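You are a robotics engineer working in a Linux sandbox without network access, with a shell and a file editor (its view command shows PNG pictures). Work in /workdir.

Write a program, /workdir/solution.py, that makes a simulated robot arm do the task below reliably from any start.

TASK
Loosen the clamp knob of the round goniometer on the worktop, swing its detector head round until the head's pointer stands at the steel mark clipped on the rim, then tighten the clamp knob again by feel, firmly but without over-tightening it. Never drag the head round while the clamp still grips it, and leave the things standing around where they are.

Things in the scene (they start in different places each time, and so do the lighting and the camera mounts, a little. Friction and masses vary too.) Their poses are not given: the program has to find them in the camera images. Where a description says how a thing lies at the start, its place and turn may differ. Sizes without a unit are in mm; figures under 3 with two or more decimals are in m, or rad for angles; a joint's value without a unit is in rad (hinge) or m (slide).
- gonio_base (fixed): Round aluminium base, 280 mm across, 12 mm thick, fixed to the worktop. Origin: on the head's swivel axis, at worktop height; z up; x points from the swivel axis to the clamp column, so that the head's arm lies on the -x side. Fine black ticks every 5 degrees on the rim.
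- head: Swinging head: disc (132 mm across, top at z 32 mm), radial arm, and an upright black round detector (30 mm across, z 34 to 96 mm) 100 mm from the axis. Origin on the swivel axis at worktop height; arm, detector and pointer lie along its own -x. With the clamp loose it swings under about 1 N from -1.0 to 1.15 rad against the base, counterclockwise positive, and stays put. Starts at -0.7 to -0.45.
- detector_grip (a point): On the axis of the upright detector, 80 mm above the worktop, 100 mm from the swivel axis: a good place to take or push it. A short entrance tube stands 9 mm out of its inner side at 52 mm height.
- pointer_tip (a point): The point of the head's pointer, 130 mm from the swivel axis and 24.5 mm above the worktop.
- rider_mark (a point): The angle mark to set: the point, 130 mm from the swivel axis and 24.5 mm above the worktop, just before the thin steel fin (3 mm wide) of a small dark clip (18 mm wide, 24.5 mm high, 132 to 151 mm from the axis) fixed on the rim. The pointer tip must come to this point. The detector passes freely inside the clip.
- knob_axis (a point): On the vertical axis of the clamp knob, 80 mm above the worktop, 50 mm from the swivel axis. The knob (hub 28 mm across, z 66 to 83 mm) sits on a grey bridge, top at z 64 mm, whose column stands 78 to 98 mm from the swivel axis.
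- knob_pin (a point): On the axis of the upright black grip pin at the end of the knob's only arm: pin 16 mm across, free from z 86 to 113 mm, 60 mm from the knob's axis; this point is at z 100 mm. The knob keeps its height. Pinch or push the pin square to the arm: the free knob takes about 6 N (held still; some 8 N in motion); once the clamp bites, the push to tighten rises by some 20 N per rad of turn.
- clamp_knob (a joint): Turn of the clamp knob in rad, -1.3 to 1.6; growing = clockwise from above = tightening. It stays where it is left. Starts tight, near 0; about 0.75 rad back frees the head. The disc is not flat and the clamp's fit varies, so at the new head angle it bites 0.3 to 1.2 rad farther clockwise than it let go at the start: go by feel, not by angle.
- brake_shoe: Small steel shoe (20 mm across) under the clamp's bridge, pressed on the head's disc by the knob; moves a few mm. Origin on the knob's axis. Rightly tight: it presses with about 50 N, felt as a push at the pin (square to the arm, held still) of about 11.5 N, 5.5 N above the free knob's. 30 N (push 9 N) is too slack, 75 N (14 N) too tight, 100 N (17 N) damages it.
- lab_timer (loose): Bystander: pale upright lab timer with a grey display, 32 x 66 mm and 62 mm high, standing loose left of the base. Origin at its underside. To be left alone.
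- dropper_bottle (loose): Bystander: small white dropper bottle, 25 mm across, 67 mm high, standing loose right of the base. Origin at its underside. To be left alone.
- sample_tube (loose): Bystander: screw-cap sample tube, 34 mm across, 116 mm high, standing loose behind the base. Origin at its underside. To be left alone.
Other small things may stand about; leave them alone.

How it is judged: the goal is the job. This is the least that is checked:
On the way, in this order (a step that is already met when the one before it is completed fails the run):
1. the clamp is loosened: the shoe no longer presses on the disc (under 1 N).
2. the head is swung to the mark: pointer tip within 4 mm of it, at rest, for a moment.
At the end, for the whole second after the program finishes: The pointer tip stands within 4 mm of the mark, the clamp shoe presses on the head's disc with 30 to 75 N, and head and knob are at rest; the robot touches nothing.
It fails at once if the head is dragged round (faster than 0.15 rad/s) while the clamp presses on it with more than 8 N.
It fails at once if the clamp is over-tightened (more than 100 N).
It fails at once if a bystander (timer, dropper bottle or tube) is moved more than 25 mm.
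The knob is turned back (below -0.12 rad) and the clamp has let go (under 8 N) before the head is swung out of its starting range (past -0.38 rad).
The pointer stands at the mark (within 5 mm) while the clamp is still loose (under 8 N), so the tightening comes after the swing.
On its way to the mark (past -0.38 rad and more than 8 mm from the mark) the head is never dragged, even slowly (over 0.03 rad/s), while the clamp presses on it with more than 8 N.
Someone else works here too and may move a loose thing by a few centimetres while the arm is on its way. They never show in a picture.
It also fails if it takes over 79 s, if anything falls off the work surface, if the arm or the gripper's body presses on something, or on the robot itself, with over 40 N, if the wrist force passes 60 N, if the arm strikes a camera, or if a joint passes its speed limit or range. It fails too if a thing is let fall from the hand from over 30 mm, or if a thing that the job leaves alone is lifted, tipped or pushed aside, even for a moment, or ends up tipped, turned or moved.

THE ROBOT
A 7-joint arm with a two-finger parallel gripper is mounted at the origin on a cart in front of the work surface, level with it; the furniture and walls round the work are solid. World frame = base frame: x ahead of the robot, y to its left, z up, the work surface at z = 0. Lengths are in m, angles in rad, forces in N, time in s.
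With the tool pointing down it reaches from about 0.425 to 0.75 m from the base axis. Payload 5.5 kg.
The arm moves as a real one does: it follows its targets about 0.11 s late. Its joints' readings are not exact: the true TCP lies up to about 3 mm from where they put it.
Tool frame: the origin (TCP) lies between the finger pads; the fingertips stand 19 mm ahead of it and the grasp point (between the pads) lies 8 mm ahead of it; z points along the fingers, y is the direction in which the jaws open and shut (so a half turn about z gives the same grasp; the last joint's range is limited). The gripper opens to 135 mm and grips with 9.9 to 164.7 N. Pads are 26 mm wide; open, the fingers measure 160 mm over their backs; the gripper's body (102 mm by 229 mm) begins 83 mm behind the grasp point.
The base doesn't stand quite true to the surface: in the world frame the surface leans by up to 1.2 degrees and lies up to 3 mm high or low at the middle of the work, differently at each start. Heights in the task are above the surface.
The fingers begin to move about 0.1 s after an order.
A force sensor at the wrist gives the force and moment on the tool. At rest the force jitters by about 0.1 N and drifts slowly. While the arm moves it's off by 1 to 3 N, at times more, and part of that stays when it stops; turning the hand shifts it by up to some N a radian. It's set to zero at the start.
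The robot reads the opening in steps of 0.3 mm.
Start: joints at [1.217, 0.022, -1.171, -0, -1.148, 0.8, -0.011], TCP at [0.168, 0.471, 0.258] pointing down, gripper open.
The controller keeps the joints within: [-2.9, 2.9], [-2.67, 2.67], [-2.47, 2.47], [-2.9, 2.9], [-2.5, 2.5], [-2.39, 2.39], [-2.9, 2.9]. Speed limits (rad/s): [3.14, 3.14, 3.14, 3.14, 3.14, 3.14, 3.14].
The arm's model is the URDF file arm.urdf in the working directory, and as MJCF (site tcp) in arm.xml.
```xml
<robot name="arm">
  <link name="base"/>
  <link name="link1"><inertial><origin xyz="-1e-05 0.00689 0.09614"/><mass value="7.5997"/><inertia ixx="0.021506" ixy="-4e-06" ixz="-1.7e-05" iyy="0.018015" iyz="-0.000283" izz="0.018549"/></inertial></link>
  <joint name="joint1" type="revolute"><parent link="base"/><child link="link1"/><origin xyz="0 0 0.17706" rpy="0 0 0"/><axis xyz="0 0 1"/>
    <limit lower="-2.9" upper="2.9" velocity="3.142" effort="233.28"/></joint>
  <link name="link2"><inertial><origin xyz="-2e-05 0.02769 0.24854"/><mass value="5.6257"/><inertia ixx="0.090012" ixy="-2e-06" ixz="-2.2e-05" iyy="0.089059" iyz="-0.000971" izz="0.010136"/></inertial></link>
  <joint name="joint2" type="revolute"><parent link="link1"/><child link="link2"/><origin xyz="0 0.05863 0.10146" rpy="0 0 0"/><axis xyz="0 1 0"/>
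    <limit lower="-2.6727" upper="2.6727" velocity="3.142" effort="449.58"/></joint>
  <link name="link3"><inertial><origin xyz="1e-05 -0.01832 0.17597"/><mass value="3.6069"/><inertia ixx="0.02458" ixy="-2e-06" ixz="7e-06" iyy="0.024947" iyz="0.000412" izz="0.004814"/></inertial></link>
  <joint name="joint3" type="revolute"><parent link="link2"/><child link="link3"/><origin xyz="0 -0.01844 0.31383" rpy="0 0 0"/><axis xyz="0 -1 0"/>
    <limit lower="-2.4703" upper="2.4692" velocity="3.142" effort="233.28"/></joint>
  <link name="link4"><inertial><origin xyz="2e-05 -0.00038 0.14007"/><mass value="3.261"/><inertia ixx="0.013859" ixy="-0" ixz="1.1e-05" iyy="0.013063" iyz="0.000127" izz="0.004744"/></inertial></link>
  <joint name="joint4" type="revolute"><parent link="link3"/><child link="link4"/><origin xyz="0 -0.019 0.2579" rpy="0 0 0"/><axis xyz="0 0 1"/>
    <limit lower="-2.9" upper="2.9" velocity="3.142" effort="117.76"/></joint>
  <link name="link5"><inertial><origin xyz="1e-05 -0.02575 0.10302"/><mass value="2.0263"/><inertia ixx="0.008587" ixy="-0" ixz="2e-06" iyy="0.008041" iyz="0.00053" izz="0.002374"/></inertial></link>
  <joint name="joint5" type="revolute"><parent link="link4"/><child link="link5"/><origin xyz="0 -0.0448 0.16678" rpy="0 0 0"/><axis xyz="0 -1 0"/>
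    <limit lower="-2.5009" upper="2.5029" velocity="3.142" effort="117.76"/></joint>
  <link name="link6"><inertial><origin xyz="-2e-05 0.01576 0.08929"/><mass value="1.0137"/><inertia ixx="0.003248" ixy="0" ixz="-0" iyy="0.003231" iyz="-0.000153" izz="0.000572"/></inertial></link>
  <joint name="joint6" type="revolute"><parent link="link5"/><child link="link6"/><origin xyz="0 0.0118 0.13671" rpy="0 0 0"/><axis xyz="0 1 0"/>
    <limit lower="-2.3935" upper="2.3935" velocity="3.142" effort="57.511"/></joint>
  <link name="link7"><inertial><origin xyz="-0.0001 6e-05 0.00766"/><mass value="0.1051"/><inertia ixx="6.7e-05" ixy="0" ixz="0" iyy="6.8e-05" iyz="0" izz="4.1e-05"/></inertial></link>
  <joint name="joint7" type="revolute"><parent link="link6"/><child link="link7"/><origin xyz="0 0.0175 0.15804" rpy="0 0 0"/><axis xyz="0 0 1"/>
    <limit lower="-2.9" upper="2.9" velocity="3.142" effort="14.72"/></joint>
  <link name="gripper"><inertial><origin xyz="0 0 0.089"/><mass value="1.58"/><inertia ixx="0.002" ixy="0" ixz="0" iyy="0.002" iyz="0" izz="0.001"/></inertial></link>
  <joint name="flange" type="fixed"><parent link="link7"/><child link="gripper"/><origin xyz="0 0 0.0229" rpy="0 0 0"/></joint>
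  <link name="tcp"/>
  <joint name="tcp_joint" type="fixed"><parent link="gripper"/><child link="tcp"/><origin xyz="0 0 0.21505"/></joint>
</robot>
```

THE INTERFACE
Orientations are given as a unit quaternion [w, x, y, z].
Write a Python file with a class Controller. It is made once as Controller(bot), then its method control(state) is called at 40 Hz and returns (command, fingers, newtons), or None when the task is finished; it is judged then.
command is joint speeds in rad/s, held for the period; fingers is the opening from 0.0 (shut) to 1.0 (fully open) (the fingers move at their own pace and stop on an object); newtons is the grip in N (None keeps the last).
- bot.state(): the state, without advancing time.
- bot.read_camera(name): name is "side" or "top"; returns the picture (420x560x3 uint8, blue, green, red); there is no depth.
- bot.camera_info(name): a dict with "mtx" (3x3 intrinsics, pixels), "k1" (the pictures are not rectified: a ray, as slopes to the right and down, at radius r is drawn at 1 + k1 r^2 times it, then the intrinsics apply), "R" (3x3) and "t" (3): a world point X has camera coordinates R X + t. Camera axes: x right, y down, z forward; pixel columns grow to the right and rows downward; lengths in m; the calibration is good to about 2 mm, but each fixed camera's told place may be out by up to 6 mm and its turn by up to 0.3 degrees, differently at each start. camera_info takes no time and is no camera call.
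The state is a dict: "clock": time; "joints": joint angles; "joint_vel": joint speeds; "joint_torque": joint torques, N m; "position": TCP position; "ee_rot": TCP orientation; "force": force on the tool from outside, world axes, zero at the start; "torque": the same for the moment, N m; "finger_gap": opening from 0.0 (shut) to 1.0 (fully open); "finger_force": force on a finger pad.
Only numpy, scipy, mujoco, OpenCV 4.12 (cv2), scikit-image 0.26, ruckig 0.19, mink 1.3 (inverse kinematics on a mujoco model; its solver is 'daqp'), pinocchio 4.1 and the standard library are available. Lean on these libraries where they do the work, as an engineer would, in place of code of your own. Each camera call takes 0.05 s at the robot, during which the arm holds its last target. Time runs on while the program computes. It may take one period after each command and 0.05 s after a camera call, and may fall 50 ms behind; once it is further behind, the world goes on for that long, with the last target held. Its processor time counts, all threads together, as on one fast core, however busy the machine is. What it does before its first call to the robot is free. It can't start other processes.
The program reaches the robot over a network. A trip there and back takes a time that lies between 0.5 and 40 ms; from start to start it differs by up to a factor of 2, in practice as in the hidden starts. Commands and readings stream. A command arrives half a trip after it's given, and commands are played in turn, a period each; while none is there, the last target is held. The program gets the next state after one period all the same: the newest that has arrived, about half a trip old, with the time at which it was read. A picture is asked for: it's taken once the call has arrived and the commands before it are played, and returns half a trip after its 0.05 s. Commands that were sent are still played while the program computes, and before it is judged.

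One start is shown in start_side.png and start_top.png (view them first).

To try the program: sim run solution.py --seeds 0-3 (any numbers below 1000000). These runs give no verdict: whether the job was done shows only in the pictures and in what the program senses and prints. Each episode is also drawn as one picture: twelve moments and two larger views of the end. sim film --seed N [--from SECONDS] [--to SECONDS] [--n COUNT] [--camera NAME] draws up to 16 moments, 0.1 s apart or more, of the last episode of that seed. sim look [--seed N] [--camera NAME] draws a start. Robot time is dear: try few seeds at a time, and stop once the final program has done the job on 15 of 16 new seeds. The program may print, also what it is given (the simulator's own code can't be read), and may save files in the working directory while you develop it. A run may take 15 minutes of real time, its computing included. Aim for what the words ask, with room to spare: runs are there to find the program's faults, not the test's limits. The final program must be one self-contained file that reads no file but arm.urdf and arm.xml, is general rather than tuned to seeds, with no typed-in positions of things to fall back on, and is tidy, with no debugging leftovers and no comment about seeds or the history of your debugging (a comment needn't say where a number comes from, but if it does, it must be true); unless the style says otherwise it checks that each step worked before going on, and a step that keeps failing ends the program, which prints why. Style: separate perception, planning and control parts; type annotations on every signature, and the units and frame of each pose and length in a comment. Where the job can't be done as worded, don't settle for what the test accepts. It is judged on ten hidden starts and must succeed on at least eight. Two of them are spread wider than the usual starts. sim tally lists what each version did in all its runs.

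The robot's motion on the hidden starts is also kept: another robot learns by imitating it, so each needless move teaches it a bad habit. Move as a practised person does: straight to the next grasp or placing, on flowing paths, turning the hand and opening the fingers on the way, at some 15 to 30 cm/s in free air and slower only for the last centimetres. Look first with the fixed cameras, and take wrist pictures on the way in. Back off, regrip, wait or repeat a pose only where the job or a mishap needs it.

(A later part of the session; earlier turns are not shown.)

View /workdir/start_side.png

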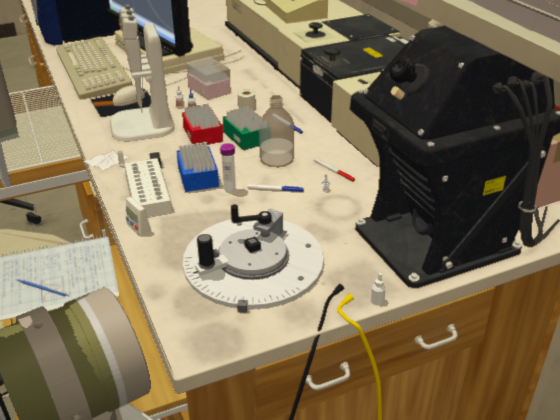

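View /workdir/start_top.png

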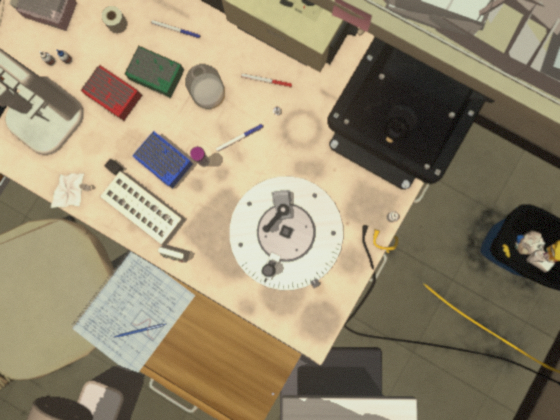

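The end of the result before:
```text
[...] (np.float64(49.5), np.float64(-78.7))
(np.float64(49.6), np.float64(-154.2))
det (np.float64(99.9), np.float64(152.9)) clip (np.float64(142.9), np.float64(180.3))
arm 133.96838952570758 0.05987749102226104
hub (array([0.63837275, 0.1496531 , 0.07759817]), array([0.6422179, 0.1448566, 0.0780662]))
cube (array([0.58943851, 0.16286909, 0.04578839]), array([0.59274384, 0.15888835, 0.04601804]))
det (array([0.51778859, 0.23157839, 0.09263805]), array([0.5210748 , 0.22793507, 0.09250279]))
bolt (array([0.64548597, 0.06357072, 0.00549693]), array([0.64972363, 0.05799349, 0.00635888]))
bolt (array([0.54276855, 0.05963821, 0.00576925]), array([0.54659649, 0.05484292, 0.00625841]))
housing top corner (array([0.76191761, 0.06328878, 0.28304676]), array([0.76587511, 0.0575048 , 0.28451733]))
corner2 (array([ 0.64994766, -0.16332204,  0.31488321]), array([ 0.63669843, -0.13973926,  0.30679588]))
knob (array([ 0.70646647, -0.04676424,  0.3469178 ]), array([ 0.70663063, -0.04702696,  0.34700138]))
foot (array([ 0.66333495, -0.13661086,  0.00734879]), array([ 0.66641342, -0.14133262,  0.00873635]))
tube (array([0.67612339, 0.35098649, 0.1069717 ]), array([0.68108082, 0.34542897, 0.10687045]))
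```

```bash
cd /workdir; cat > dev/perc.py <<'E'
from __future__ import annotations
from dataclasses import dataclass, replace
import cv2, numpy as np
from scipy import ndimage, optimize
from scipy.spatial.transform import Rotation

Array = np.ndarray
KNOB_OFFSET=0.050; PIN_RADIUS=0.008; PIN_ORBIT=0.060; DETECTOR_RADIUS=0.015; DETECTOR_ORBIT=0.100
RING_RADIUS=0.069; BOLT_ORBIT=0.115; BOLT_ANGLES=np.radians([45,98,-45,-98])

def heading(a): 
    a=np.asarray(a,float); return np.stack([np.cos(a),np.sin(a),np.zeros_like(a)],-1)
UP=np.array([0,0,1.])

class View:
    def __init__(s,info,pics):
        s.info=info
        s.grey=np.mean([cv2.cvtColor(p,cv2.COLOR_BGR2GRAY) for p in pics],0).astype(np.float32)
    def project(s,X):
        I=s.info;c=X@I["R"].T+I["t"]; u=c[...,:2]/c[...,2:]; u=u*(1+I["k1"]*(u**2).sum(-1,keepdims=True))
        return u@I["mtx"][:2,:2].T+I["mtx"][:2,2]
    def sample(s,uv,order=1):
        return ndimage.map_coordinates(s.grey,[uv[...,1],uv[...,0]],order=order,mode="nearest")
    def at(s,X): return s.sample(s.project(X))

def find_axis(top):
    step=0.002
    xs=np.arange(0.25,0.95,step); ys=np.arange(-0.4,0.6,step)
    G=np.stack([*np.meshgrid(xs,ys,indexing="ij"),np.full((len(xs),len(ys)),0.02)],-1)
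    o=top.at(G)
    r=np.hypot(*np.mgrid[-55:56,-55:56])*step
    T=1-np.exp(-((r-RING_RADIUS)/0.003)**2)*.6-.8*(r<0.013)
    sc=cv2.matchTemplate(o,T.astype(np.float32),cv2.TM_CCOEFF_NORMED)
    i,j=np.unravel_index(sc.argmax(),sc.shape)
    s2=sc.copy(); s2[max(i-10,0):i+10,max(j-10,0):j+10]=0
    return np.array([xs[i+55],ys[j+55],0]),sc.max(),s2.max()
if __name__=="__main__":
    import pickle
    for i in range(12):
        d=pickle.load(open(f"data/s{i}.pkl","rb")); print(find_axis(View(d["top_info"],d["top"])))
E
python3 dev/perc.py
cat > dev/h.py <<'E'
import pickle,cv2,numpy as np
d=pickle.load(open("data/s0.pkl","rb"))
a=np.mean(d["side"],0)[20:300,320:560]; b=np.mean(d["top"],0)[0:280,280:520]
im=np.hstack([a,b]); im=(255*(im/255)**.45).astype(np.uint8)
cv2.imwrite("pics/h.png",cv2.resize(im,None,fx=4,fy=4,interpolation=cv2.INTER_CUBIC))
E
python3 dev/h.py
```

View /workdir/pics/h.png

```text
(array([0.594, 0.16 , 0.   ]), np.float32(0.4472624), np.float32(0.2658981))
(array([0.566, 0.208, 0.   ]), np.float32(0.42566696), np.float32(0.23918831))
(array([0.576, 0.13 , 0.   ]), np.float32(0.45298052), np.float32(0.25114474))
(array([0.564, 0.18 , 0.   ]), np.float32(0.46802387), np.float32(0.20718804))
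(array([0.548, 0.166, 0.   ]), np.float32(0.46805477), np.float32(0.23106204))
(array([0.606, 0.22 , 0.   ]), np.float32(0.47003967), np.float32(0.22887701))
(array([0.578, 0.112, 0.   ]), np.float32(0.4847722), np.float32(0.20618325))
(array([0.576, 0.2  , 0.   ]), np.float32(0.4570172), np.float32(0.206371))
(array([0.55 , 0.208, 0.   ]), np.float32(0.47263256), np.float32(0.2373755))
(array([0.576, 0.156, 0.   ]), np.float32(0.4617854), np.float32(0.25324488))
(array([0.546, 0.09 , 0.   ]), np.float32(0.4405351), np.float32(0.24121852))
(array([0.586, 0.124, 0.   ]), np.float32(0.45717546), np.float32(0.2892632))
```

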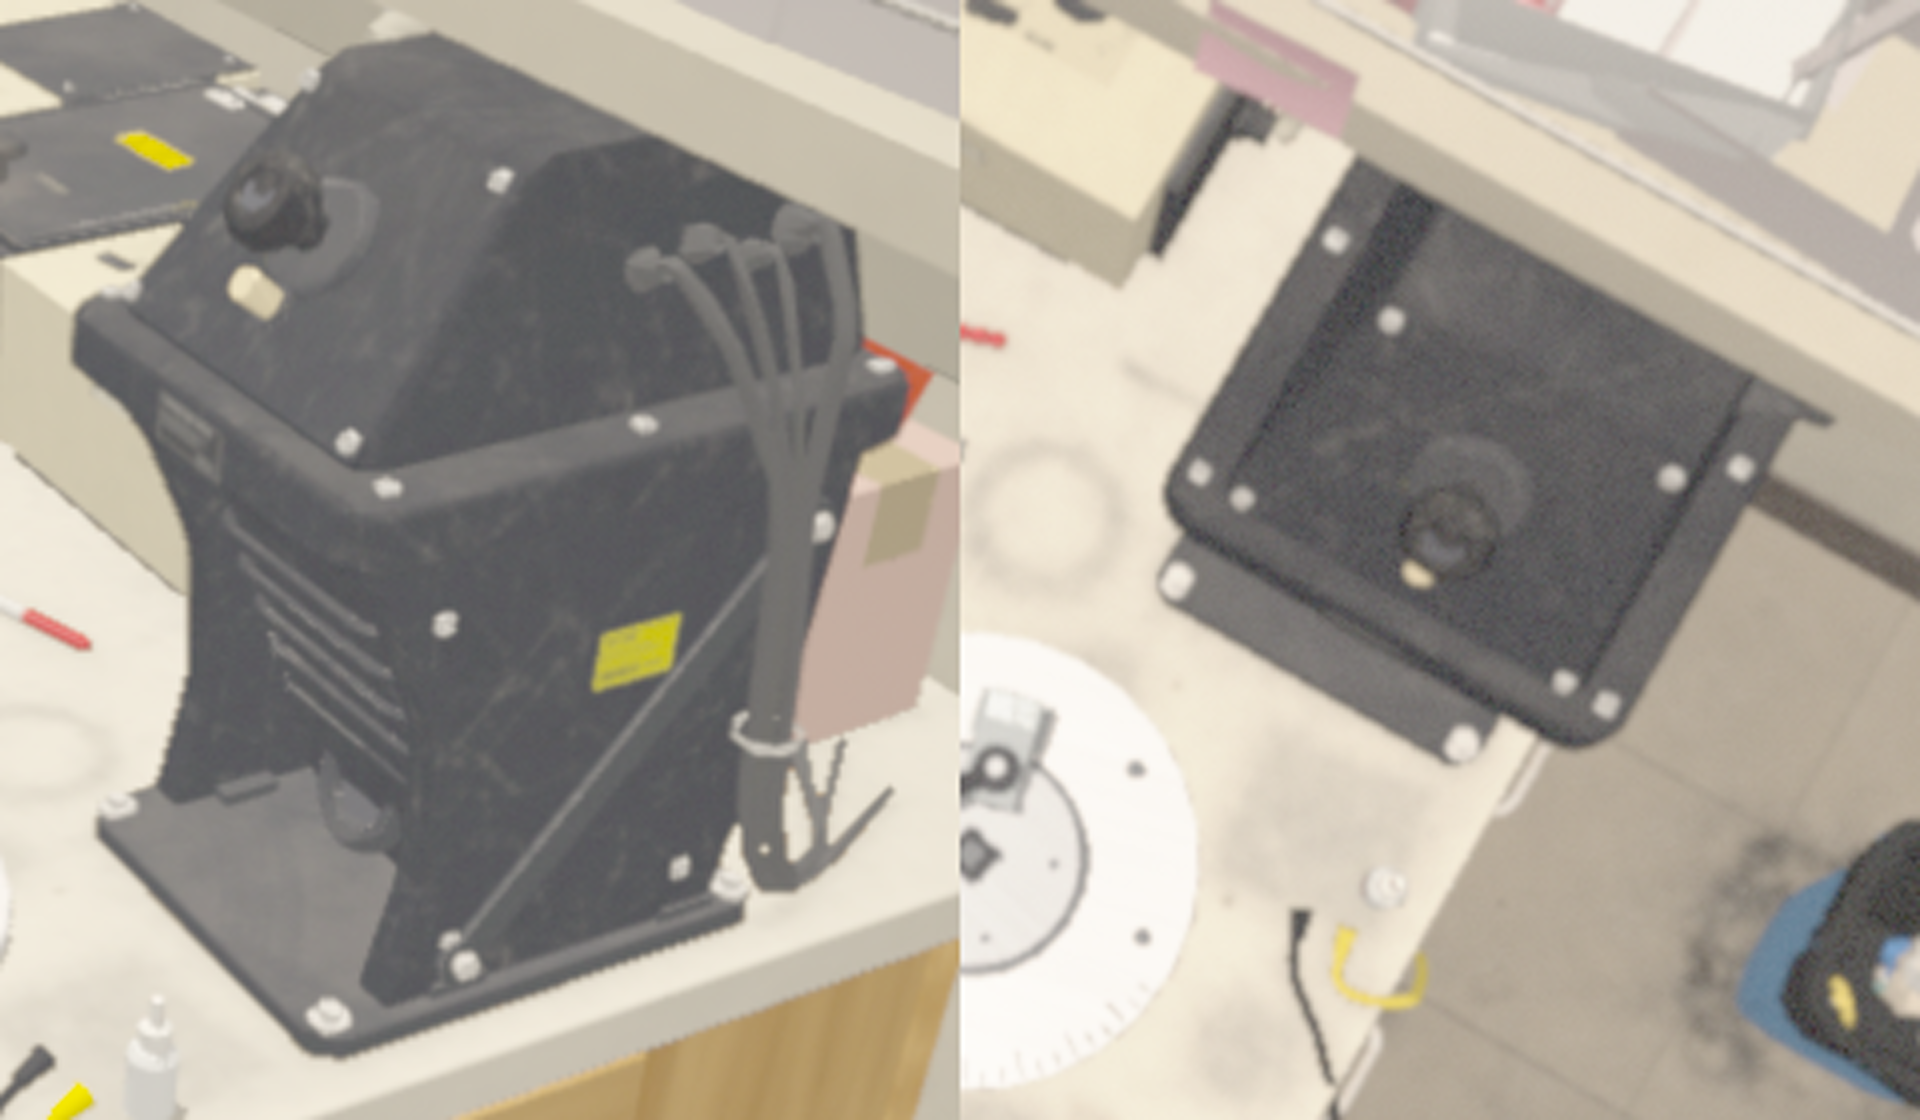

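```bash
cd /workdir; cat > dev/perc.py <<'E'
from __future__ import annotations
from dataclasses import dataclass, replace
import cv2, numpy as np
from scipy import ndimage, optimize
from scipy.spatial.transform import Rotation

Array = np.ndarray
KNOB_OFFSET=0.050; PIN_RADIUS=0.008; PIN_ORBIT=0.060; DETECTOR_RADIUS=0.015; DETECTOR_ORBIT=0.100
RING_RADIUS=0.069
G=dict(bolt_r=0.115,b1=np.radians(45),b2=np.radians(98),bolt_z=0.013,cube=0.0125,cube_z=0.052,cap_z=0.084,pin_z0=0.072,clip_in=0.134,clip_top=0.022,arm_w=0.006,arm_z1=0.082)

def heading(a): 
    a=np.asarray(a,float); return np.stack([np.cos(a),np.sin(a),np.zeros_like(a)],-1)
UP=np.array([0,0,1.])

class View:
    def __init__(s,info,pics):
        s.info=info
        s.grey=np.mean([cv2.cvtColor(p,cv2.COLOR_BGR2GRAY) for p in pics],0).astype(np.float32)
    def project(s,X):
        I=s.info;c=X@I["R"].T+I["t"]; u=c[...,:2]/c[...,2:]; u=u*(1+I["k1"]*(u**2).sum(-1,keepdims=True))
        return u@I["mtx"][:2,:2].T+I["mtx"][:2,2]
    def sample(s,uv,order=1):
        return ndimage.map_coordinates(s.grey,[uv[...,1],uv[...,0]],order=order,mode="nearest")
    def at(s,X): return s.sample(s.project(X))

def find_axis(top):
    step=0.002
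    xs=np.arange(0.25,0.95,step); ys=np.arange(-0.4,0.6,step)
    G=np.stack([*np.meshgrid(xs,ys,indexing="ij"),np.full((len(xs),len(ys)),0.02)],-1)
    o=top.at(G)
    r=np.hypot(*np.mgrid[-55:56,-55:56])*step
    T=1-np.exp(-((r-RING_RADIUS)/0.003)**2)*.6-.8*(r<0.013)
    sc=cv2.matchTemplate(o,T.astype(np.float32),cv2.TM_CCOEFF_NORMED)
    i,j=np.unravel_index(sc.argmax(),sc.shape)
    return np.array([xs[i+55],ys[j+55],0])
if __name__=="__main__":
    import pickle
    rows=[]
    for i in range(12):
        d=pickle.load(open(f"data/s{i}.pkl","rb")); V=[View(d[n+"_info"],d[n]) for n in("top","side")]
        c=find_axis(V[0])
        a=np.arange(0,2*np.pi,.02)
        B=np.radians([45,98,-45,-98])
        def sp(r): return V[0].at(c+.115*heading(a[:,None]+B)[:,:,None]+r*heading(np.arange(8)*np.pi/4)+.013*UP).mean(-1)
        sc=(sp(.010)-sp(.002)).sum(1); yaw=a[sc.argmax()]
        print(i,c,(yaw+np.pi)%(2*np.pi)-np.pi)
        # polar strip round the clip
        aa=yaw+np.pi+np.arange(-.5,1.3,.004); rr=np.arange(.115,.17,.0005)
        rows.append(np.hstack([v.at(c+rr[:,None,None]*heading(aa)+.02*UP) for v in V]))
    cv2.imwrite("pics/strip.png",np.vstack(rows))
E
python3 dev/perc.py
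```

View /workdir/pics/strip.png

```text
0 [0.594 0.16  0.   ] -0.28318530717958623
1 [0.566 0.208 0.   ] 0.18000000000000016
2 [0.576 0.13  0.   ] -0.26318530717958666
3 [0.564 0.18  0.   ] 0.06000000000000005
4 [0.548 0.166 0.   ] -0.20318530717958616
5 [0.606 0.22  0.   ] 0.14000000000000012
6 [0.578 0.112 0.   ] 0.040000000000000036
7 [0.576 0.2   0.   ] -0.22318530717958573
8 [0.55  0.208 0.   ] 0.18000000000000016
9 [0.576 0.156 0.   ] 0.2400000000000002
10 [0.546 0.09  0.   ] -0.3231853071795854
11 [0.586 0.124 0.   ] -0.4431853071795864
[ WARN:0@0.595] global loadsave.cpp:1063 imwrite_ Unsupported depth image for selected encoder is fallbacked to CV_8U.
```

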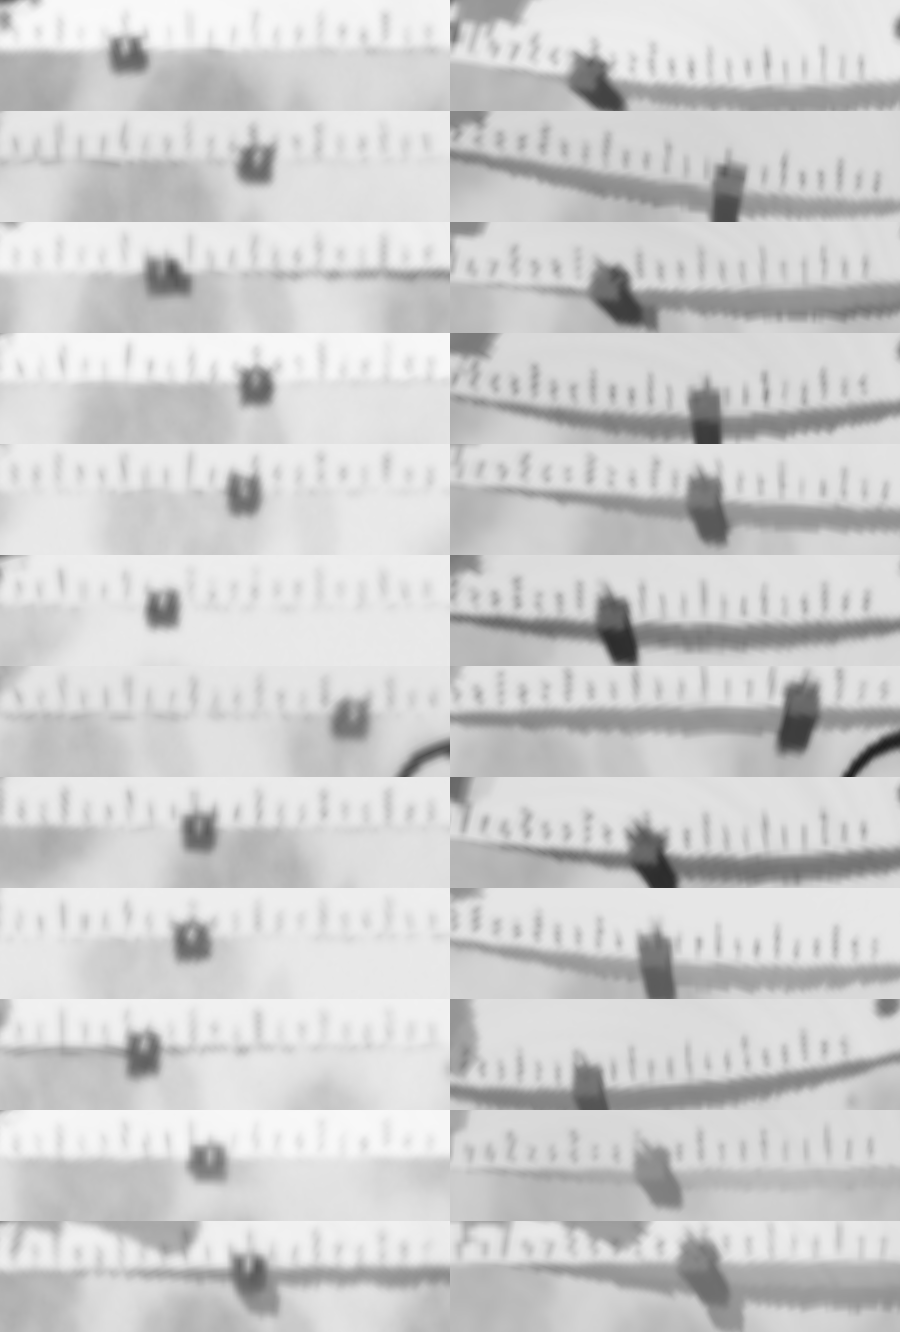

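```bash
cd /workdir; cat > dev/part_head.py <<'E'
"""Reset a goniometer: loosen its clamp, swing the head to the mark, tighten the clamp by feel.

Units are m, rad, N and s unless a name or comment says px. Frames:
  world  the robot's base frame, z up;
  base   the goniometer's: origin on the swivel axis at worktop height, x towards the clamp column;
  tool   origin at the TCP, z along the fingers, y along the jaws' travel.
A "bearing" is a horizontal direction, counterclockwise from the x axis of its frame.
"""
from __future__ import annotations

from collections.abc import Callable, Generator, Iterator
from dataclasses import dataclass, replace
from pathlib import Path
from typing import Any

import cv2
import mink
import mujoco
import numpy as np
import ruckig
from scipy import interpolate, ndimage, optimize
from scipy.spatial.transform import Rotation

Array = np.ndarray
State = dict[str, Any]
Command = tuple[Array, float, float]  # joint speeds (rad/s), opening (0..1), grip (N)

# The instrument (m; orbits are distances from the axis that a part turns about).
KNOB_OFFSET = 0.050
PIN_ORBIT, PIN_RADIUS = 0.060, 0.008
DETECTOR_ORBIT, DETECTOR_RADIUS = 0.100, 0.015
POINTER_ORBIT = 0.130
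RING_RADIUS = 0.069  # the dark bearing ring under the head's disc
BOLT_ORBIT, BOLT_TOP = 0.115, 0.013
BOLT_BEARINGS = np.radians([45.0, 98.0, -45.0, -98.0])  # base frame

UP = np.array([0.0, 0.0, 1.0])


class TaskError(Exception):
    """A step failed for good; the message says why."""


def heading(bearing: float | Array) -> Array:
    """Horizontal unit vector(s) with the given bearing(s) (rad)."""
    return np.stack([np.cos(bearing), np.sin(bearing), np.zeros_like(bearing)], axis=-1)


def wrap(angle: float, period: float = 2 * np.pi) -> float:
    """The equivalent angle (rad) nearest to zero."""
    return (angle + period / 2) % period - period / 2


E
cat > dev/part_perc.py <<'E'
# ------------------------------------------------------------------------------------------------
# Perception
# ------------------------------------------------------------------------------------------------

class View:
    """A grey picture from a fixed camera, with that camera's calibration."""

    def __init__(self, info: dict[str, Any], picture: Array) -> None:
        self.info = info
        self.grey = cv2.cvtColor(picture.astype(np.float32), cv2.COLOR_BGR2GRAY)
        self.shift = np.zeros(2)  # px, makes up for the error in the camera's told pose

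    def project(self, points: Array) -> Array:
        """Pixel positions (column, row) of points (m, world)."""
        camera = points @ self.info["R"].T + self.info["t"]
        slopes = camera[..., :2] / camera[..., 2:]
        slopes = slopes * (1 + self.info["k1"] * np.sum(slopes**2, axis=-1, keepdims=True))
        return slopes @ self.info["mtx"][:2, :2].T + self.info["mtx"][:2, 2] + self.shift

    def brightness(self, pixels: Array) -> Array:
        """Interpolated grey levels at pixel positions (column, row)."""
        return ndimage.map_coordinates(self.grey, [pixels[..., 1], pixels[..., 0]], order=1, mode="nearest")


@dataclass(frozen=True)
class Scene:
    """The goniometer's pose and settings."""

    x: float  # m, world: the base frame's origin
    y: float
    z: float
    yaw: float  # rad, world: bearing of the base frame's x axis
    roll: float = 0.0  # rad, lean of the worktop about world x
    pitch: float = 0.0  # rad, lean of the worktop about world y
    head: float = np.pi  # rad, base: bearing of the detector from the swivel axis
    knob: float = np.pi  # rad, base: bearing of the pin from the knob's axis; grows when loosening
    mark: float = np.pi  # rad, base: bearing of the mark from the swivel axis

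    def to_world(self, points: Array) -> Array:
        """Points (m) from the base frame to the world."""
        turn = Rotation.from_euler("zxy", [self.yaw, self.roll, self.pitch]).as_matrix()
        return points @ turn.T + [self.x, self.y, self.z]

    def place(self, mount: str, points: Array) -> Array:
        """World positions (m) of points given in the frame of "base", "head", "knob" or "mark"."""
        bearing = 0.0 if mount == "base" else getattr(self, mount)
        axes = np.array([heading(bearing), heading(bearing + np.pi / 2), UP])
        return self.to_world(points @ axes + [KNOB_OFFSET if mount == "knob" else 0.0, 0.0, 0.0])


@dataclass(frozen=True)
class Part:
    """A convex piece of the instrument that stands out from what is behind it."""

    mount: str  # the frame it is fixed in, whose x axis points along that mount's bearing
    corners: Array  # m, in the mount's frame
    dark: bool = True


def cylinder(x: float, y: float, radius: float, bottom: float, top: float) -> Array:
    """Corners (m) of an upright cylinder."""
    rim = radius * heading(np.linspace(0, 2 * np.pi, 20, endpoint=False)) + [x, y, 0.0]
    return np.vstack([rim + bottom * UP, rim + top * UP])


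def block(near: float, far: float, width: float, bottom: float, top: float) -> Array:
    """Corners (m) of a box that lies along the x axis."""
    return np.array([[x, y, z] for x in (near, far) for y in (-width / 2, width / 2) for z in (bottom, top)])


BOLTS = [Part("base", cylinder(*BOLT_ORBIT * heading(b)[:2], 0.0055, 0.012, BOLT_TOP)) for b in BOLT_BEARINGS]
HUB = Part("base", cylinder(KNOB_OFFSET, 0.0, 0.014, 0.066, 0.083))
HUB_CAP = Part("base", cylinder(KNOB_OFFSET, 0.0, 0.006, 0.083, 0.084), dark=False)
KNOB_ARM = Part("knob", block(0.0, PIN_ORBIT, 0.012, 0.074, 0.082))
PIN = Part("knob", cylinder(PIN_ORBIT, 0.0, PIN_RADIUS, 0.074, 0.113))
SAMPLE_HOLDER = Part("head", block(-0.0125, 0.0125, 0.025, 0.032, 0.052))
DETECTOR = Part("head", cylinder(DETECTOR_ORBIT, 0.0, DETECTOR_RADIUS, 0.034, 0.096))
ENTRANCE_TUBE = Part("head", block(0.076, 0.090, 0.014, 0.045, 0.059))
CLIP = Part("mark", block(0.134, 0.151, 0.018, 0.012, 0.022))
CLIP_FOOT = Part("mark", block(0.140, 0.151, 0.018, 0.0, 0.022))
PARTS = [*BOLTS, HUB, HUB_CAP, KNOB_ARM, PIN, SAMPLE_HOLDER, DETECTOR, ENTRANCE_TUBE, CLIP, CLIP_FOOT]


@dataclass(frozen=True)
class Outline:
    """Points along the silhouette of one part in one view."""

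    mount: str
    points: Array  # m, in the mount's frame
    pixels: Array  # px
    normals: Array  # unit vectors in the picture, from dark to bright


def outlines(view: View, scene: Scene, parts: list[Part]) -> list[Outline]:
    """The parts' silhouettes, a point per pixel, without the stretches where dark parts run together."""
    corners = [view.project(scene.place(part.mount, part.corners)) for part in parts]
    hulls = [cv2.convexHull(c.astype(np.float32), returnPoints=False).ravel() for c in corners]
    result = []
    for part, pixels, hull in zip(parts, corners, hulls):
        loop = np.append(hull, hull[0])
        sides = np.diff(pixels[loop], axis=0)
        lengths = np.linalg.norm(sides, axis=1)
        ends = np.cumsum(lengths)
        along = np.arange(0.5, ends[-1], 1.0)
        side = np.searchsorted(ends, along)
        back = ((ends[side] - along) / lengths[side])[:, None]
        points = back * part.corners[loop[side]] + (1 - back) * part.corners[loop[side + 1]]
        rim = pixels[loop[side + 1]] - back * sides[side]
        normals = sides[side][:, ::-1] * [1, -1] / lengths[side, None]
        keep = np.ones(len(rim), bool)
        for other, other_pixels, other_hull in zip(parts, corners, hulls):
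            if other is not part and part.dark and other.dark:
                keep &= ~inside(rim + 1.5 * normals, other_pixels[other_hull])
        result.append(Outline(part.mount, points[keep], rim[keep], normals[keep] * (1 if part.dark else -1)))
    return result


def inside(pixels: Array, polygon: Array) -> Array:
    """Which pixels lie in a convex polygon (px, wound as cv2.convexHull gives it)."""
    sides = np.roll(polygon, -1, axis=0) - polygon
    offsets = pixels[:, None] - polygon
    return np.all(sides[:, 0] * offsets[..., 1] - sides[:, 1] * offsets[..., 0] >= 0, axis=1)


def edge_contrast(view: View, pixels: Array, normals: Array) -> Array:
    """Rise in grey level across each silhouette point."""
    return view.brightness(pixels + 1.2 * normals) - view.brightness(pixels - 1.2 * normals)


def outline_score(contrast: Array) -> Array:
    """Rates silhouettes (last axis: their points); a whole faint one beats a piece of a strong one."""
    return np.mean(np.tanh(contrast / 40.0), axis=-1)


def find_base(top: View) -> Scene:
    """Rough pose of the base: its axis from the dark ring, its yaw from the four bolts."""
    step, half = 0.002, 55  # m per cell of the map; cells from the template's middle to its edge
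    xs, ys = np.arange(0.25, 0.95, step), np.arange(-0.45, 0.65, step)  # m, world: in the arm's reach
    cells = np.stack(np.broadcast_arrays(xs[:, None], ys[None, :], 0.02), axis=-1)
    radius = step * np.hypot(*np.mgrid[-half:half + 1, -half:half + 1])
    template = -0.6 * np.exp(-(((radius - RING_RADIUS) / 0.003) ** 2)) - 0.8 * (radius < 0.013)
    match = cv2.matchTemplate(top.brightness(top.project(cells)), template.astype(np.float32), cv2.TM_CCOEFF_NORMED)
    row, column = np.unravel_index(match.argmax(), match.shape)
    axis = np.array([xs[row + half], ys[column + half], 0.0])

    yaws = np.arange(-np.pi, np.pi, 0.02)
    bolts = axis + BOLT_ORBIT * heading(yaws[:, None, None] + BOLT_BEARINGS[:, None]) + BOLT_TOP * UP
    around = heading(np.linspace(0, 2 * np.pi, 8, endpoint=False))
    contrast = top.brightness(top.project(bolts + 0.010 * around)) - top.brightness(top.project(bolts + 0.002 * around))
    return Scene(*axis, yaw=yaws[outline_score(contrast.reshape(len(yaws), -1)).argmax()])


def find_bearing(views: list[View], scene: Scene, parts: list[Part], low: float, high: float) -> Scene:
    """Turn the mount of the given parts to the bearing in low..high (rad, base) that fits best."""
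    def score(candidate: Scene) -> float:
        total = 0.0
        for view in views:
            found = outlines(view, candidate, parts)
            total += outline_score(np.concatenate([edge_contrast(view, o.pixels, o.normals) for o in found]))
        return total

    return max((replace(scene, **{parts[0].mount: b}) for b in np.arange(low, high, 0.025)), key=score)


def find_shift(view: View, scene: Scene, parts: list[Part]) -> Array:
    """The shift (px) that lays the parts' silhouettes best on the picture."""
    found = outlines(view, scene, parts)
    pixels, normals = np.vstack([o.pixels for o in found]), np.vstack([o.normals for o in found])
    shifts = np.mgrid[-12:13, -12:13].reshape(2, -1).T
    return view.shift + shifts[outline_score(edge_contrast(view, pixels + shifts[:, None], normals)).argmax()]


def nearest_edges(view: View, outline: Outline) -> tuple[Array, Array]:
    """For each silhouette point, the edge found along its normal (px) and a weight in 0..1."""
    step = 0.25
    offsets = np.arange(-2.5, 2.5 + step, step)
    line = outline.pixels[:, None] + offsets[:, None] * outline.normals[:, None]
    half_pixel = 0.5 * outline.normals[:, None]
    slope = ndimage.gaussian_filter1d(view.brightness(line + half_pixel) - view.brightness(line - half_pixel), 1.0)
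    rows = np.arange(len(slope))
    peak = slope[:, 1:-1].argmax(axis=1) + 1
    before, at, after = (slope[rows, peak + k] for k in (-1, 0, 1))
    is_peak = (at > before) & (at >= after)
    offset = offsets[peak] + step * is_peak * (after - before) / np.maximum(2 * (2 * at - before - after), 1e-6)
    return outline.pixels + offset[:, None] * outline.normals, is_peak * np.clip(at / 25.0, 0.0, 1.0)


def refine(views: list[View], scene: Scene, parts: list[Part], free: list[str]) -> Scene:
    """Fit the named fields of the scene, and the views' shifts, to the edges in the pictures."""
    edge_sigma, shift_sigma = 0.6, 2.0  # px
    priors = {"z": 0.002, "roll": 0.012, "pitch": 0.012}  # m, rad: spread of the worktop about level zero

    def unpack(values: Array) -> Scene:
        for view, shift in zip(views, values[len(free):].reshape(-1, 2)):
            view.shift = shift.copy()
        return replace(scene, **dict(zip(free, values)))

    def residuals(values: Array, edges: list[tuple[View, str, Array, Array, Array]]) -> Array:
        trial = unpack(values)
        misses = [np.sum((view.project(trial.place(mount, points)) - found) * normals, axis=1) / edge_sigma
                  for view, mount, points, found, normals in edges]
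        misses = np.concatenate(misses)
        robust = np.sign(misses) * np.sqrt(np.log1p(misses**2))
        return np.concatenate([robust, values[len(free):] / shift_sigma,
                               [getattr(trial, name) / sigma for name, sigma in priors.items()]])

    values = np.concatenate([[getattr(scene, name) for name in free], *(view.shift for view in views)])
    for _ in range(3):
        edges = []
        for view in views:
            found = outlines(view, unpack(values), parts)
            for mount in sorted({o.mount for o in found}):
                joined = Outline(mount, *(np.vstack([getattr(o, field) for o in found if o.mount == mount])
                                          for field in ("points", "pixels", "normals")))
                pixels, weights = nearest_edges(view, joined)
                edges.append((view, mount, joined.points, pixels, joined.normals * weights[:, None]))
        values = optimize.least_squares(residuals, values, args=(edges,), x_scale="jac", max_nfev=5).x
    return unpack(values)


def visibility(view: View, scene: Scene, parts: list[Part]) -> float:
    """How well the picture bears out the parts' silhouettes: near 0 if not at all, up to 1."""
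    found = outlines(view, scene, parts)
    return float(outline_score(np.concatenate([edge_contrast(view, o.pixels, o.normals) for o in found])))


def locate_goniometer(top: View, side: View) -> Scene:
    """Pose and settings of the goniometer from an unobstructed picture of each camera."""
    scene = find_base(top)
    scene = find_bearing([top], scene, [DETECTOR], np.pi - 1.0, np.pi)
    scene = find_bearing([top], scene, [KNOB_ARM, PIN], np.pi / 2, 3 * np.pi / 2)
    for view in (top, side):
        view.shift = find_shift(view, scene, [*BOLTS, HUB, HUB_CAP, KNOB_ARM, PIN, SAMPLE_HOLDER, DETECTOR])
    scene = find_bearing([top, side], scene, [CLIP, CLIP_FOOT], np.pi - 0.45, np.pi + 1.2)
    scene = refine([top, side], scene, PARTS, ["x", "y", "z", "yaw", "roll", "pitch", "head", "knob", "mark"])
    return scene


E
cat > dev/tperc.py <<'E'
exec(open("dev/part_head.py").read()+open("dev/part_perc.py").read())
import pickle,time,glob,sys
def overlay(v,sc,parts=None,S=6):
    c=v.project(sc.to_world(np.array([0,0,.03]))).round().astype(int); o=c-[80,66]
    im=cv2.cvtColor(cv2.resize(v.grey[o[1]:o[1]+132,o[0]:o[0]+160],None,fx=S,fy=S,interpolation=cv2.INTER_CUBIC).clip(0,255).astype(np.uint8),cv2.COLOR_GRAY2BGR)
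    for ol in outlines(v,sc,parts or PARTS):
        for p in ol.pixels: cv2.circle(im,tuple(((p-o+.5)*S-.5).round().astype(int).tolist()),1,(0,0,255),-1)
    return im
if __name__=="__main__":
  np.set_printoptions(precision=3,suppress=True,linewidth=200); ims=[]
  for i in range(12):
    d=pickle.load(open(f"data/s{i}.pkl","rb")); V=[View(d[n+"_info"],d[n][0]) for n in("top","side")]
    t=time.process_time(); sc=locate_goniometer(*V); t=time.process_time()-t
    sh=[v.shift.copy() for v in V]
    if i in(2,10): ims.append(np.hstack([overlay(v,sc) for v in V]))
    vis=[visibility(v,sc,p) for v in V for p in (BOLTS,[DETECTOR],[KNOB_ARM,PIN],[CLIP,CLIP_FOOT])]
    one=[refine([v],sc,PARTS,["head","knob","mark"]) for v in V]
    print(i,np.array([sc.x,sc.y,sc.z,sc.yaw,sc.roll,sc.pitch,sc.head-np.pi,sc.knob,sc.mark-np.pi]),np.ravel(sh).round(1),"d",np.array([getattr(one[0],k)-getattr(one[1],k) for k in("head","knob","mark")]),np.round(vis,2),round(t,2))
  cv2.imwrite("pics/o.png",np.vstack(ims))
E
OMP_NUM_THREADS=1 python3 dev/tperc.py
```

View /workdir/pics/o.png

```text
0 [ 0.597  0.165 -0.002 -0.285  0.016 -0.008 -0.48   2.299  0.004] [ 2.4  1.3 -1.6  3. ] d [ 0.008  0.059 -0.01 ] [0.99 0.94 0.75 0.93 0.83 0.96 0.8  0.81] 0.27
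1 [ 0.576  0.203 -0.003  0.17   0.004  0.007 -0.601  2.248  0.539] [-1.9  4.4  1.4  2. ] d [ 0.001  0.016 -0.006] [0.98 0.93 0.74 0.92 0.75 0.97 0.72 0.81] 0.26
2 [ 0.581  0.136 -0.002 -0.268  0.018 -0.016 -0.581  2.234  0.148] [ 2.6  2.1 -2.   0.3] d [ 0.012  0.056 -0.009] [0.99 0.89 0.76 0.76 0.81 0.95 0.78 0.76] 0.26
3 [ 0.569  0.188 -0.004  0.066  0.005 -0.022 -0.565  2.282  0.52 ] [3.  1.9 0.6 1.5] d [0.002 0.059 0.005] [0.99 0.94 0.74 0.95 0.74 0.96 0.78 0.82] 0.27
4 [ 0.559  0.164 -0.002 -0.205 -0.     0.002 -0.581  2.222  0.476] [-0.5  4.1 -1.6  0.9] d [ 0.004  0.05  -0.009] [0.98 0.97 0.76 0.94 0.8  0.92 0.78 0.79] 0.27
5 [ 0.613  0.224 -0.004  0.136  0.017 -0.008 -0.512  2.257  0.149] [ 2.   3.1 -1.8 -0.4] d [ 0.004  0.082 -0.003] [0.99 0.9  0.75 0.94 0.82 0.97 0.83 0.73] 0.26
6 [ 0.585  0.122  0.     0.05   0.008  0.007 -0.595  2.282  0.887] [ 4.   2.6  1.2 -0.7] d [0.014 0.016 0.006] [0.97 0.88 0.76 0.9  0.65 0.97 0.77 0.88] 0.25
7 [ 0.577  0.206 -0.003 -0.215  0.018 -0.016 -0.621  2.272  0.279] [ 2.6  0.5 -1.5 -0.1] d [0.001 0.04  0.007] [0.99 0.96 0.77 0.92 0.93 0.96 0.8  0.88] 0.25
8 [ 0.556  0.208 -0.002  0.19  -0.001 -0.001 -0.64   2.299  0.258] [-0.1  2.5  0.8  2.3] d [ 0.009  0.02  -0.004] [0.99 0.94 0.77 0.92 0.64 0.91 0.74 0.86] 0.25
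9 [ 0.577  0.16  -0.002  0.251  0.001  0.002 -0.688  2.209  0.064] [ 1.6  0.3 -4.1  3.6] d [ 0.006  0.022 -0.008] [0.99 0.87 0.76 0.91 0.82 0.92 0.77 0.79] 0.26
10 [ 0.551  0.094 -0.002 -0.323  0.009  0.008 -0.533  2.228  0.336] [ 1.5  1.6 -2.4 -0.4] d [-0.002  0.024 -0.004] [0.98 0.86 0.75 0.91 0.81 0.87 0.74 0.65] 0.26
11 [ 0.599  0.131 -0.004 -0.449 -0.006 -0.018 -0.517  2.264  0.51 ] [ 2.5  5.2 -0.1 -1.5] d [ 0.005  0.025 -0.006] [0.99 0.95 0.74 0.78 0.8  0.91 0.76 0.68] 0.25
```

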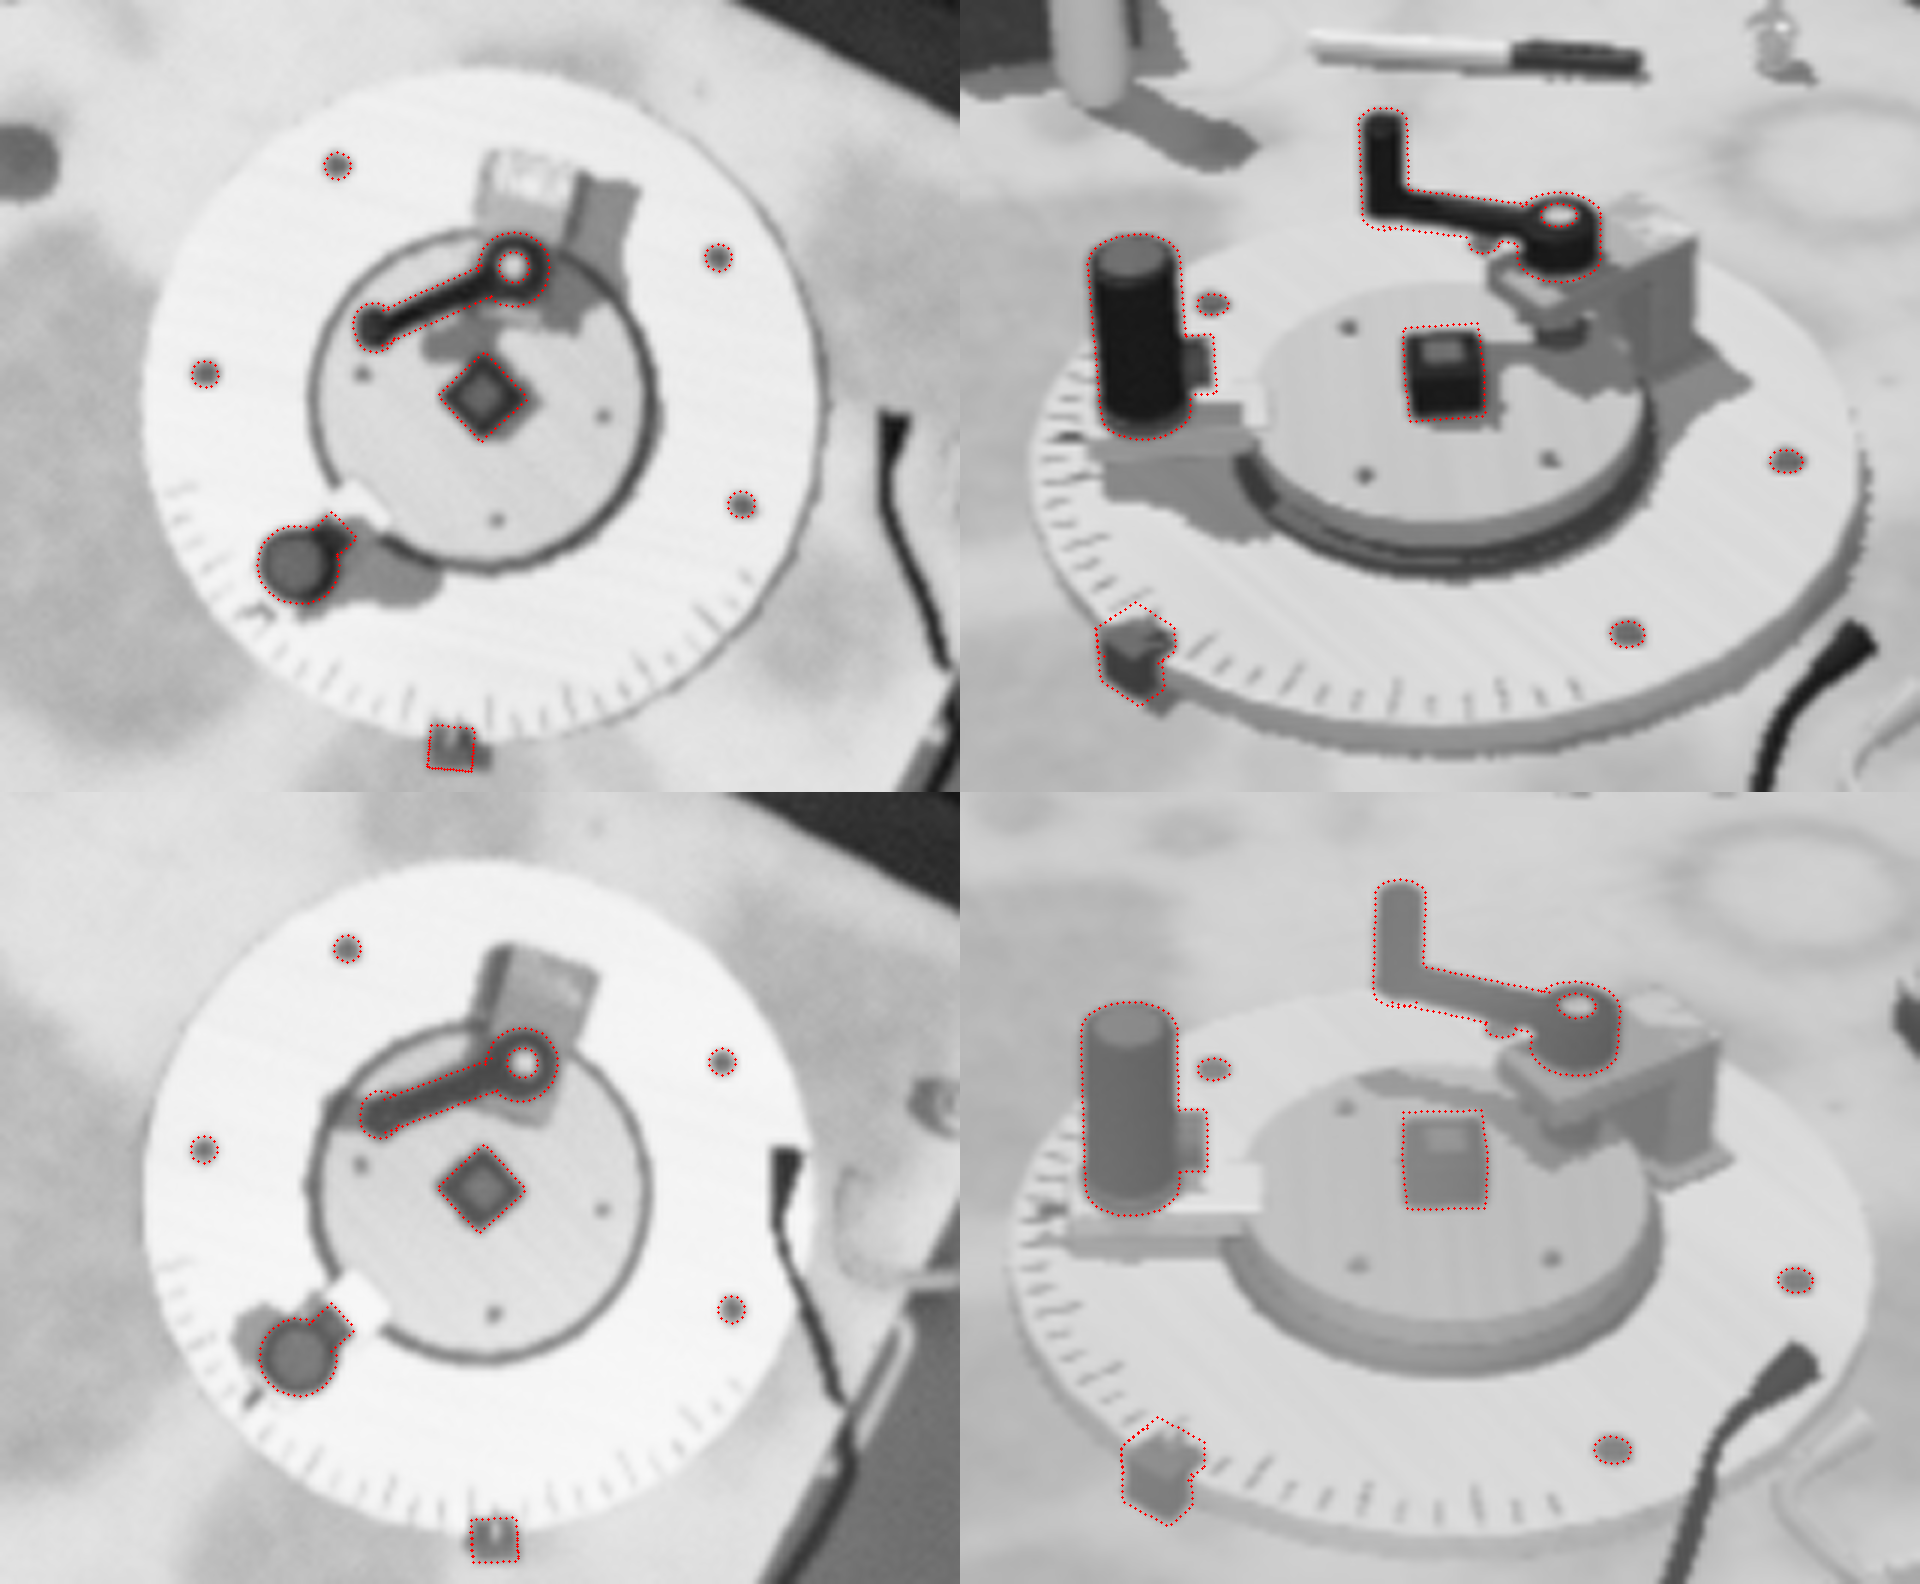

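```bash
cd /workdir; cat > dev/calib.py <<'E'
__name__="x"
exec(open("dev/tperc.py").read())
np.set_printoptions(precision=4,suppress=True,linewidth=200)
G=dict(br=.115,b1=.7854*.1,b2=1.71*.1,bt=.013,brad=.0055,capz=.084,capr=.006,aw=.012,a0=.074,a1=.082,p0=.074,p1=.113,hub0=.066,cs=.025,c1=.052,d0=.034,d1=.096,e0=.045,e1=.059,ew=.014,ci=.134,ct=.022,cf=.140,co=.151,bias0=0,bias1=0)
def build(g):
    return [Part("base",cylinder(*g["br"]*heading(np.float64(b*10))[:2],g["brad"],.012,g["bt"])) for b in(g["b1"],g["b2"],-g["b1"],-g["b2"])]+[
     Part("base",cylinder(.05,0,.014,g["hub0"],.083)),Part("base",cylinder(.05,0,g["capr"],.083,g["capz"]),False),
     Part("knob",block(0,.06,g["aw"],g["a0"],g["a1"])),Part("knob",cylinder(.06,0,.008,g["p0"],g["p1"])),
     Part("head",block(-g["cs"]/2,g["cs"]/2,g["cs"],.032,g["c1"])),Part("head",cylinder(.1,0,.015,g["d0"],g["d1"])),
     Part("head",block(.076,.09,g["ew"],g["e0"],g["e1"])),Part("mark",block(g["ci"],g["co"],.018,.012,g["ct"])),Part("mark",block(g["cf"],g["co"],.018,0,g["ct"]))]
S=[]
for i in range(12):
    d=pickle.load(open(f"data/s{i}.pkl","rb")); V=[View(d[n+"_info"],np.mean(d[n],0)) for n in("top","side")]
    S.append([V,locate_goniometer(*V)])
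F=["yaw","roll","pitch","head","knob","mark"]; K=list(G); G0=dict(G)
for it in range(8):
    P=build(G); dP=[build({**G,k:G[k]+1e-4}) for k in K]
    rowsJ=[];rowsr=[]; n=len(F)+6
    for si,(V,sc) in enumerate(S):
        for vi,v in enumerate(V):
            for pi,o in enumerate(outlines(v,sc,P)):
                if not len(o.pixels): continue
                e,w=nearest_edges(v,o); r=((e-o.pixels)*o.normals).sum(1)-G[f"bias{vi}"]*500
                J=np.zeros((len(r),len(K)+n*len(S))); base=v.project(sc.place(o.mount,o.points))
                C=np.c_[P[pi].corners,np.ones(len(P[pi].corners))]
                for ki,k in enumerate(K):
                    dc=dP[ki][pi].corners-P[pi].corners
                    if np.abs(dc).max()>0:
                        A=np.linalg.lstsq(C,dc,rcond=None)[0]
                        J[:,ki]=((v.project(sc.place(o.mount,o.points+np.c_[o.points,np.ones(len(r))]@A))-base)*o.normals).sum(1)/1e-4
                J[:,K.index(f"bias{vi}")]=500
                b=len(K)+n*si
                for fi,f in enumerate(F): J[:,b+fi]=((v.project(replace(sc,**{f:getattr(sc,f)+1e-4}).place(o.mount,o.points))-base)*o.normals).sum(1)/1e-4
                J[:,b+len(F)+2*vi:b+len(F)+2*vi+2]=o.normals
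                J[:,b+len(F)+4+vi]=((base-v.project(sc.to_world(np.array([0,0,.04]))))*o.normals).sum(1)*0
                w=w/np.sqrt(1+(r/.4)**2); rowsJ.append(J*w[:,None]); rowsr.append(r*w)
    J=np.vstack(rowsJ); r=np.concatenate(rowsr)
    reg=np.r_[np.full(len(K),200.),np.full(n*len(S),.01)]
    x=np.linalg.solve(J.T@J+np.diag(reg**2),J.T@r)
    for ki,k in enumerate(K): G[k]+=x[ki]
    for si,s in enumerate(S):
        b=len(K)+n*si; s[1]=replace(s[1],**{f:getattr(s[1],f)+x[b+fi] for fi,f in enumerate(F)})
        for vi in(0,1): s[0][vi].shift=s[0][vi].shift+x[b+len(F)+2*vi:b+len(F)+2*vi+2]
    print(r.std())
print({k:round(float(v)*1000,2) for k,v in G.items()})
for V,sc in S: print(np.array([getattr(sc,f) for f in F]))
E
python3 dev/calib.py
```

```text
Traceback (most recent call last):
  File "/workdir/dev/calib.py", line 2, in <module>
    exec(open("dev/tperc.py").read())
    ~~~~^^^^^^^^^^^^^^^^^^^^^^^^^^^^^
  File "<string>", line 1, in <module>
  File "<string>", line 78, in <module>
AttributeError: 'NoneType' object has no attribute '__dict__'. Did you mean: '__dir__'?
```

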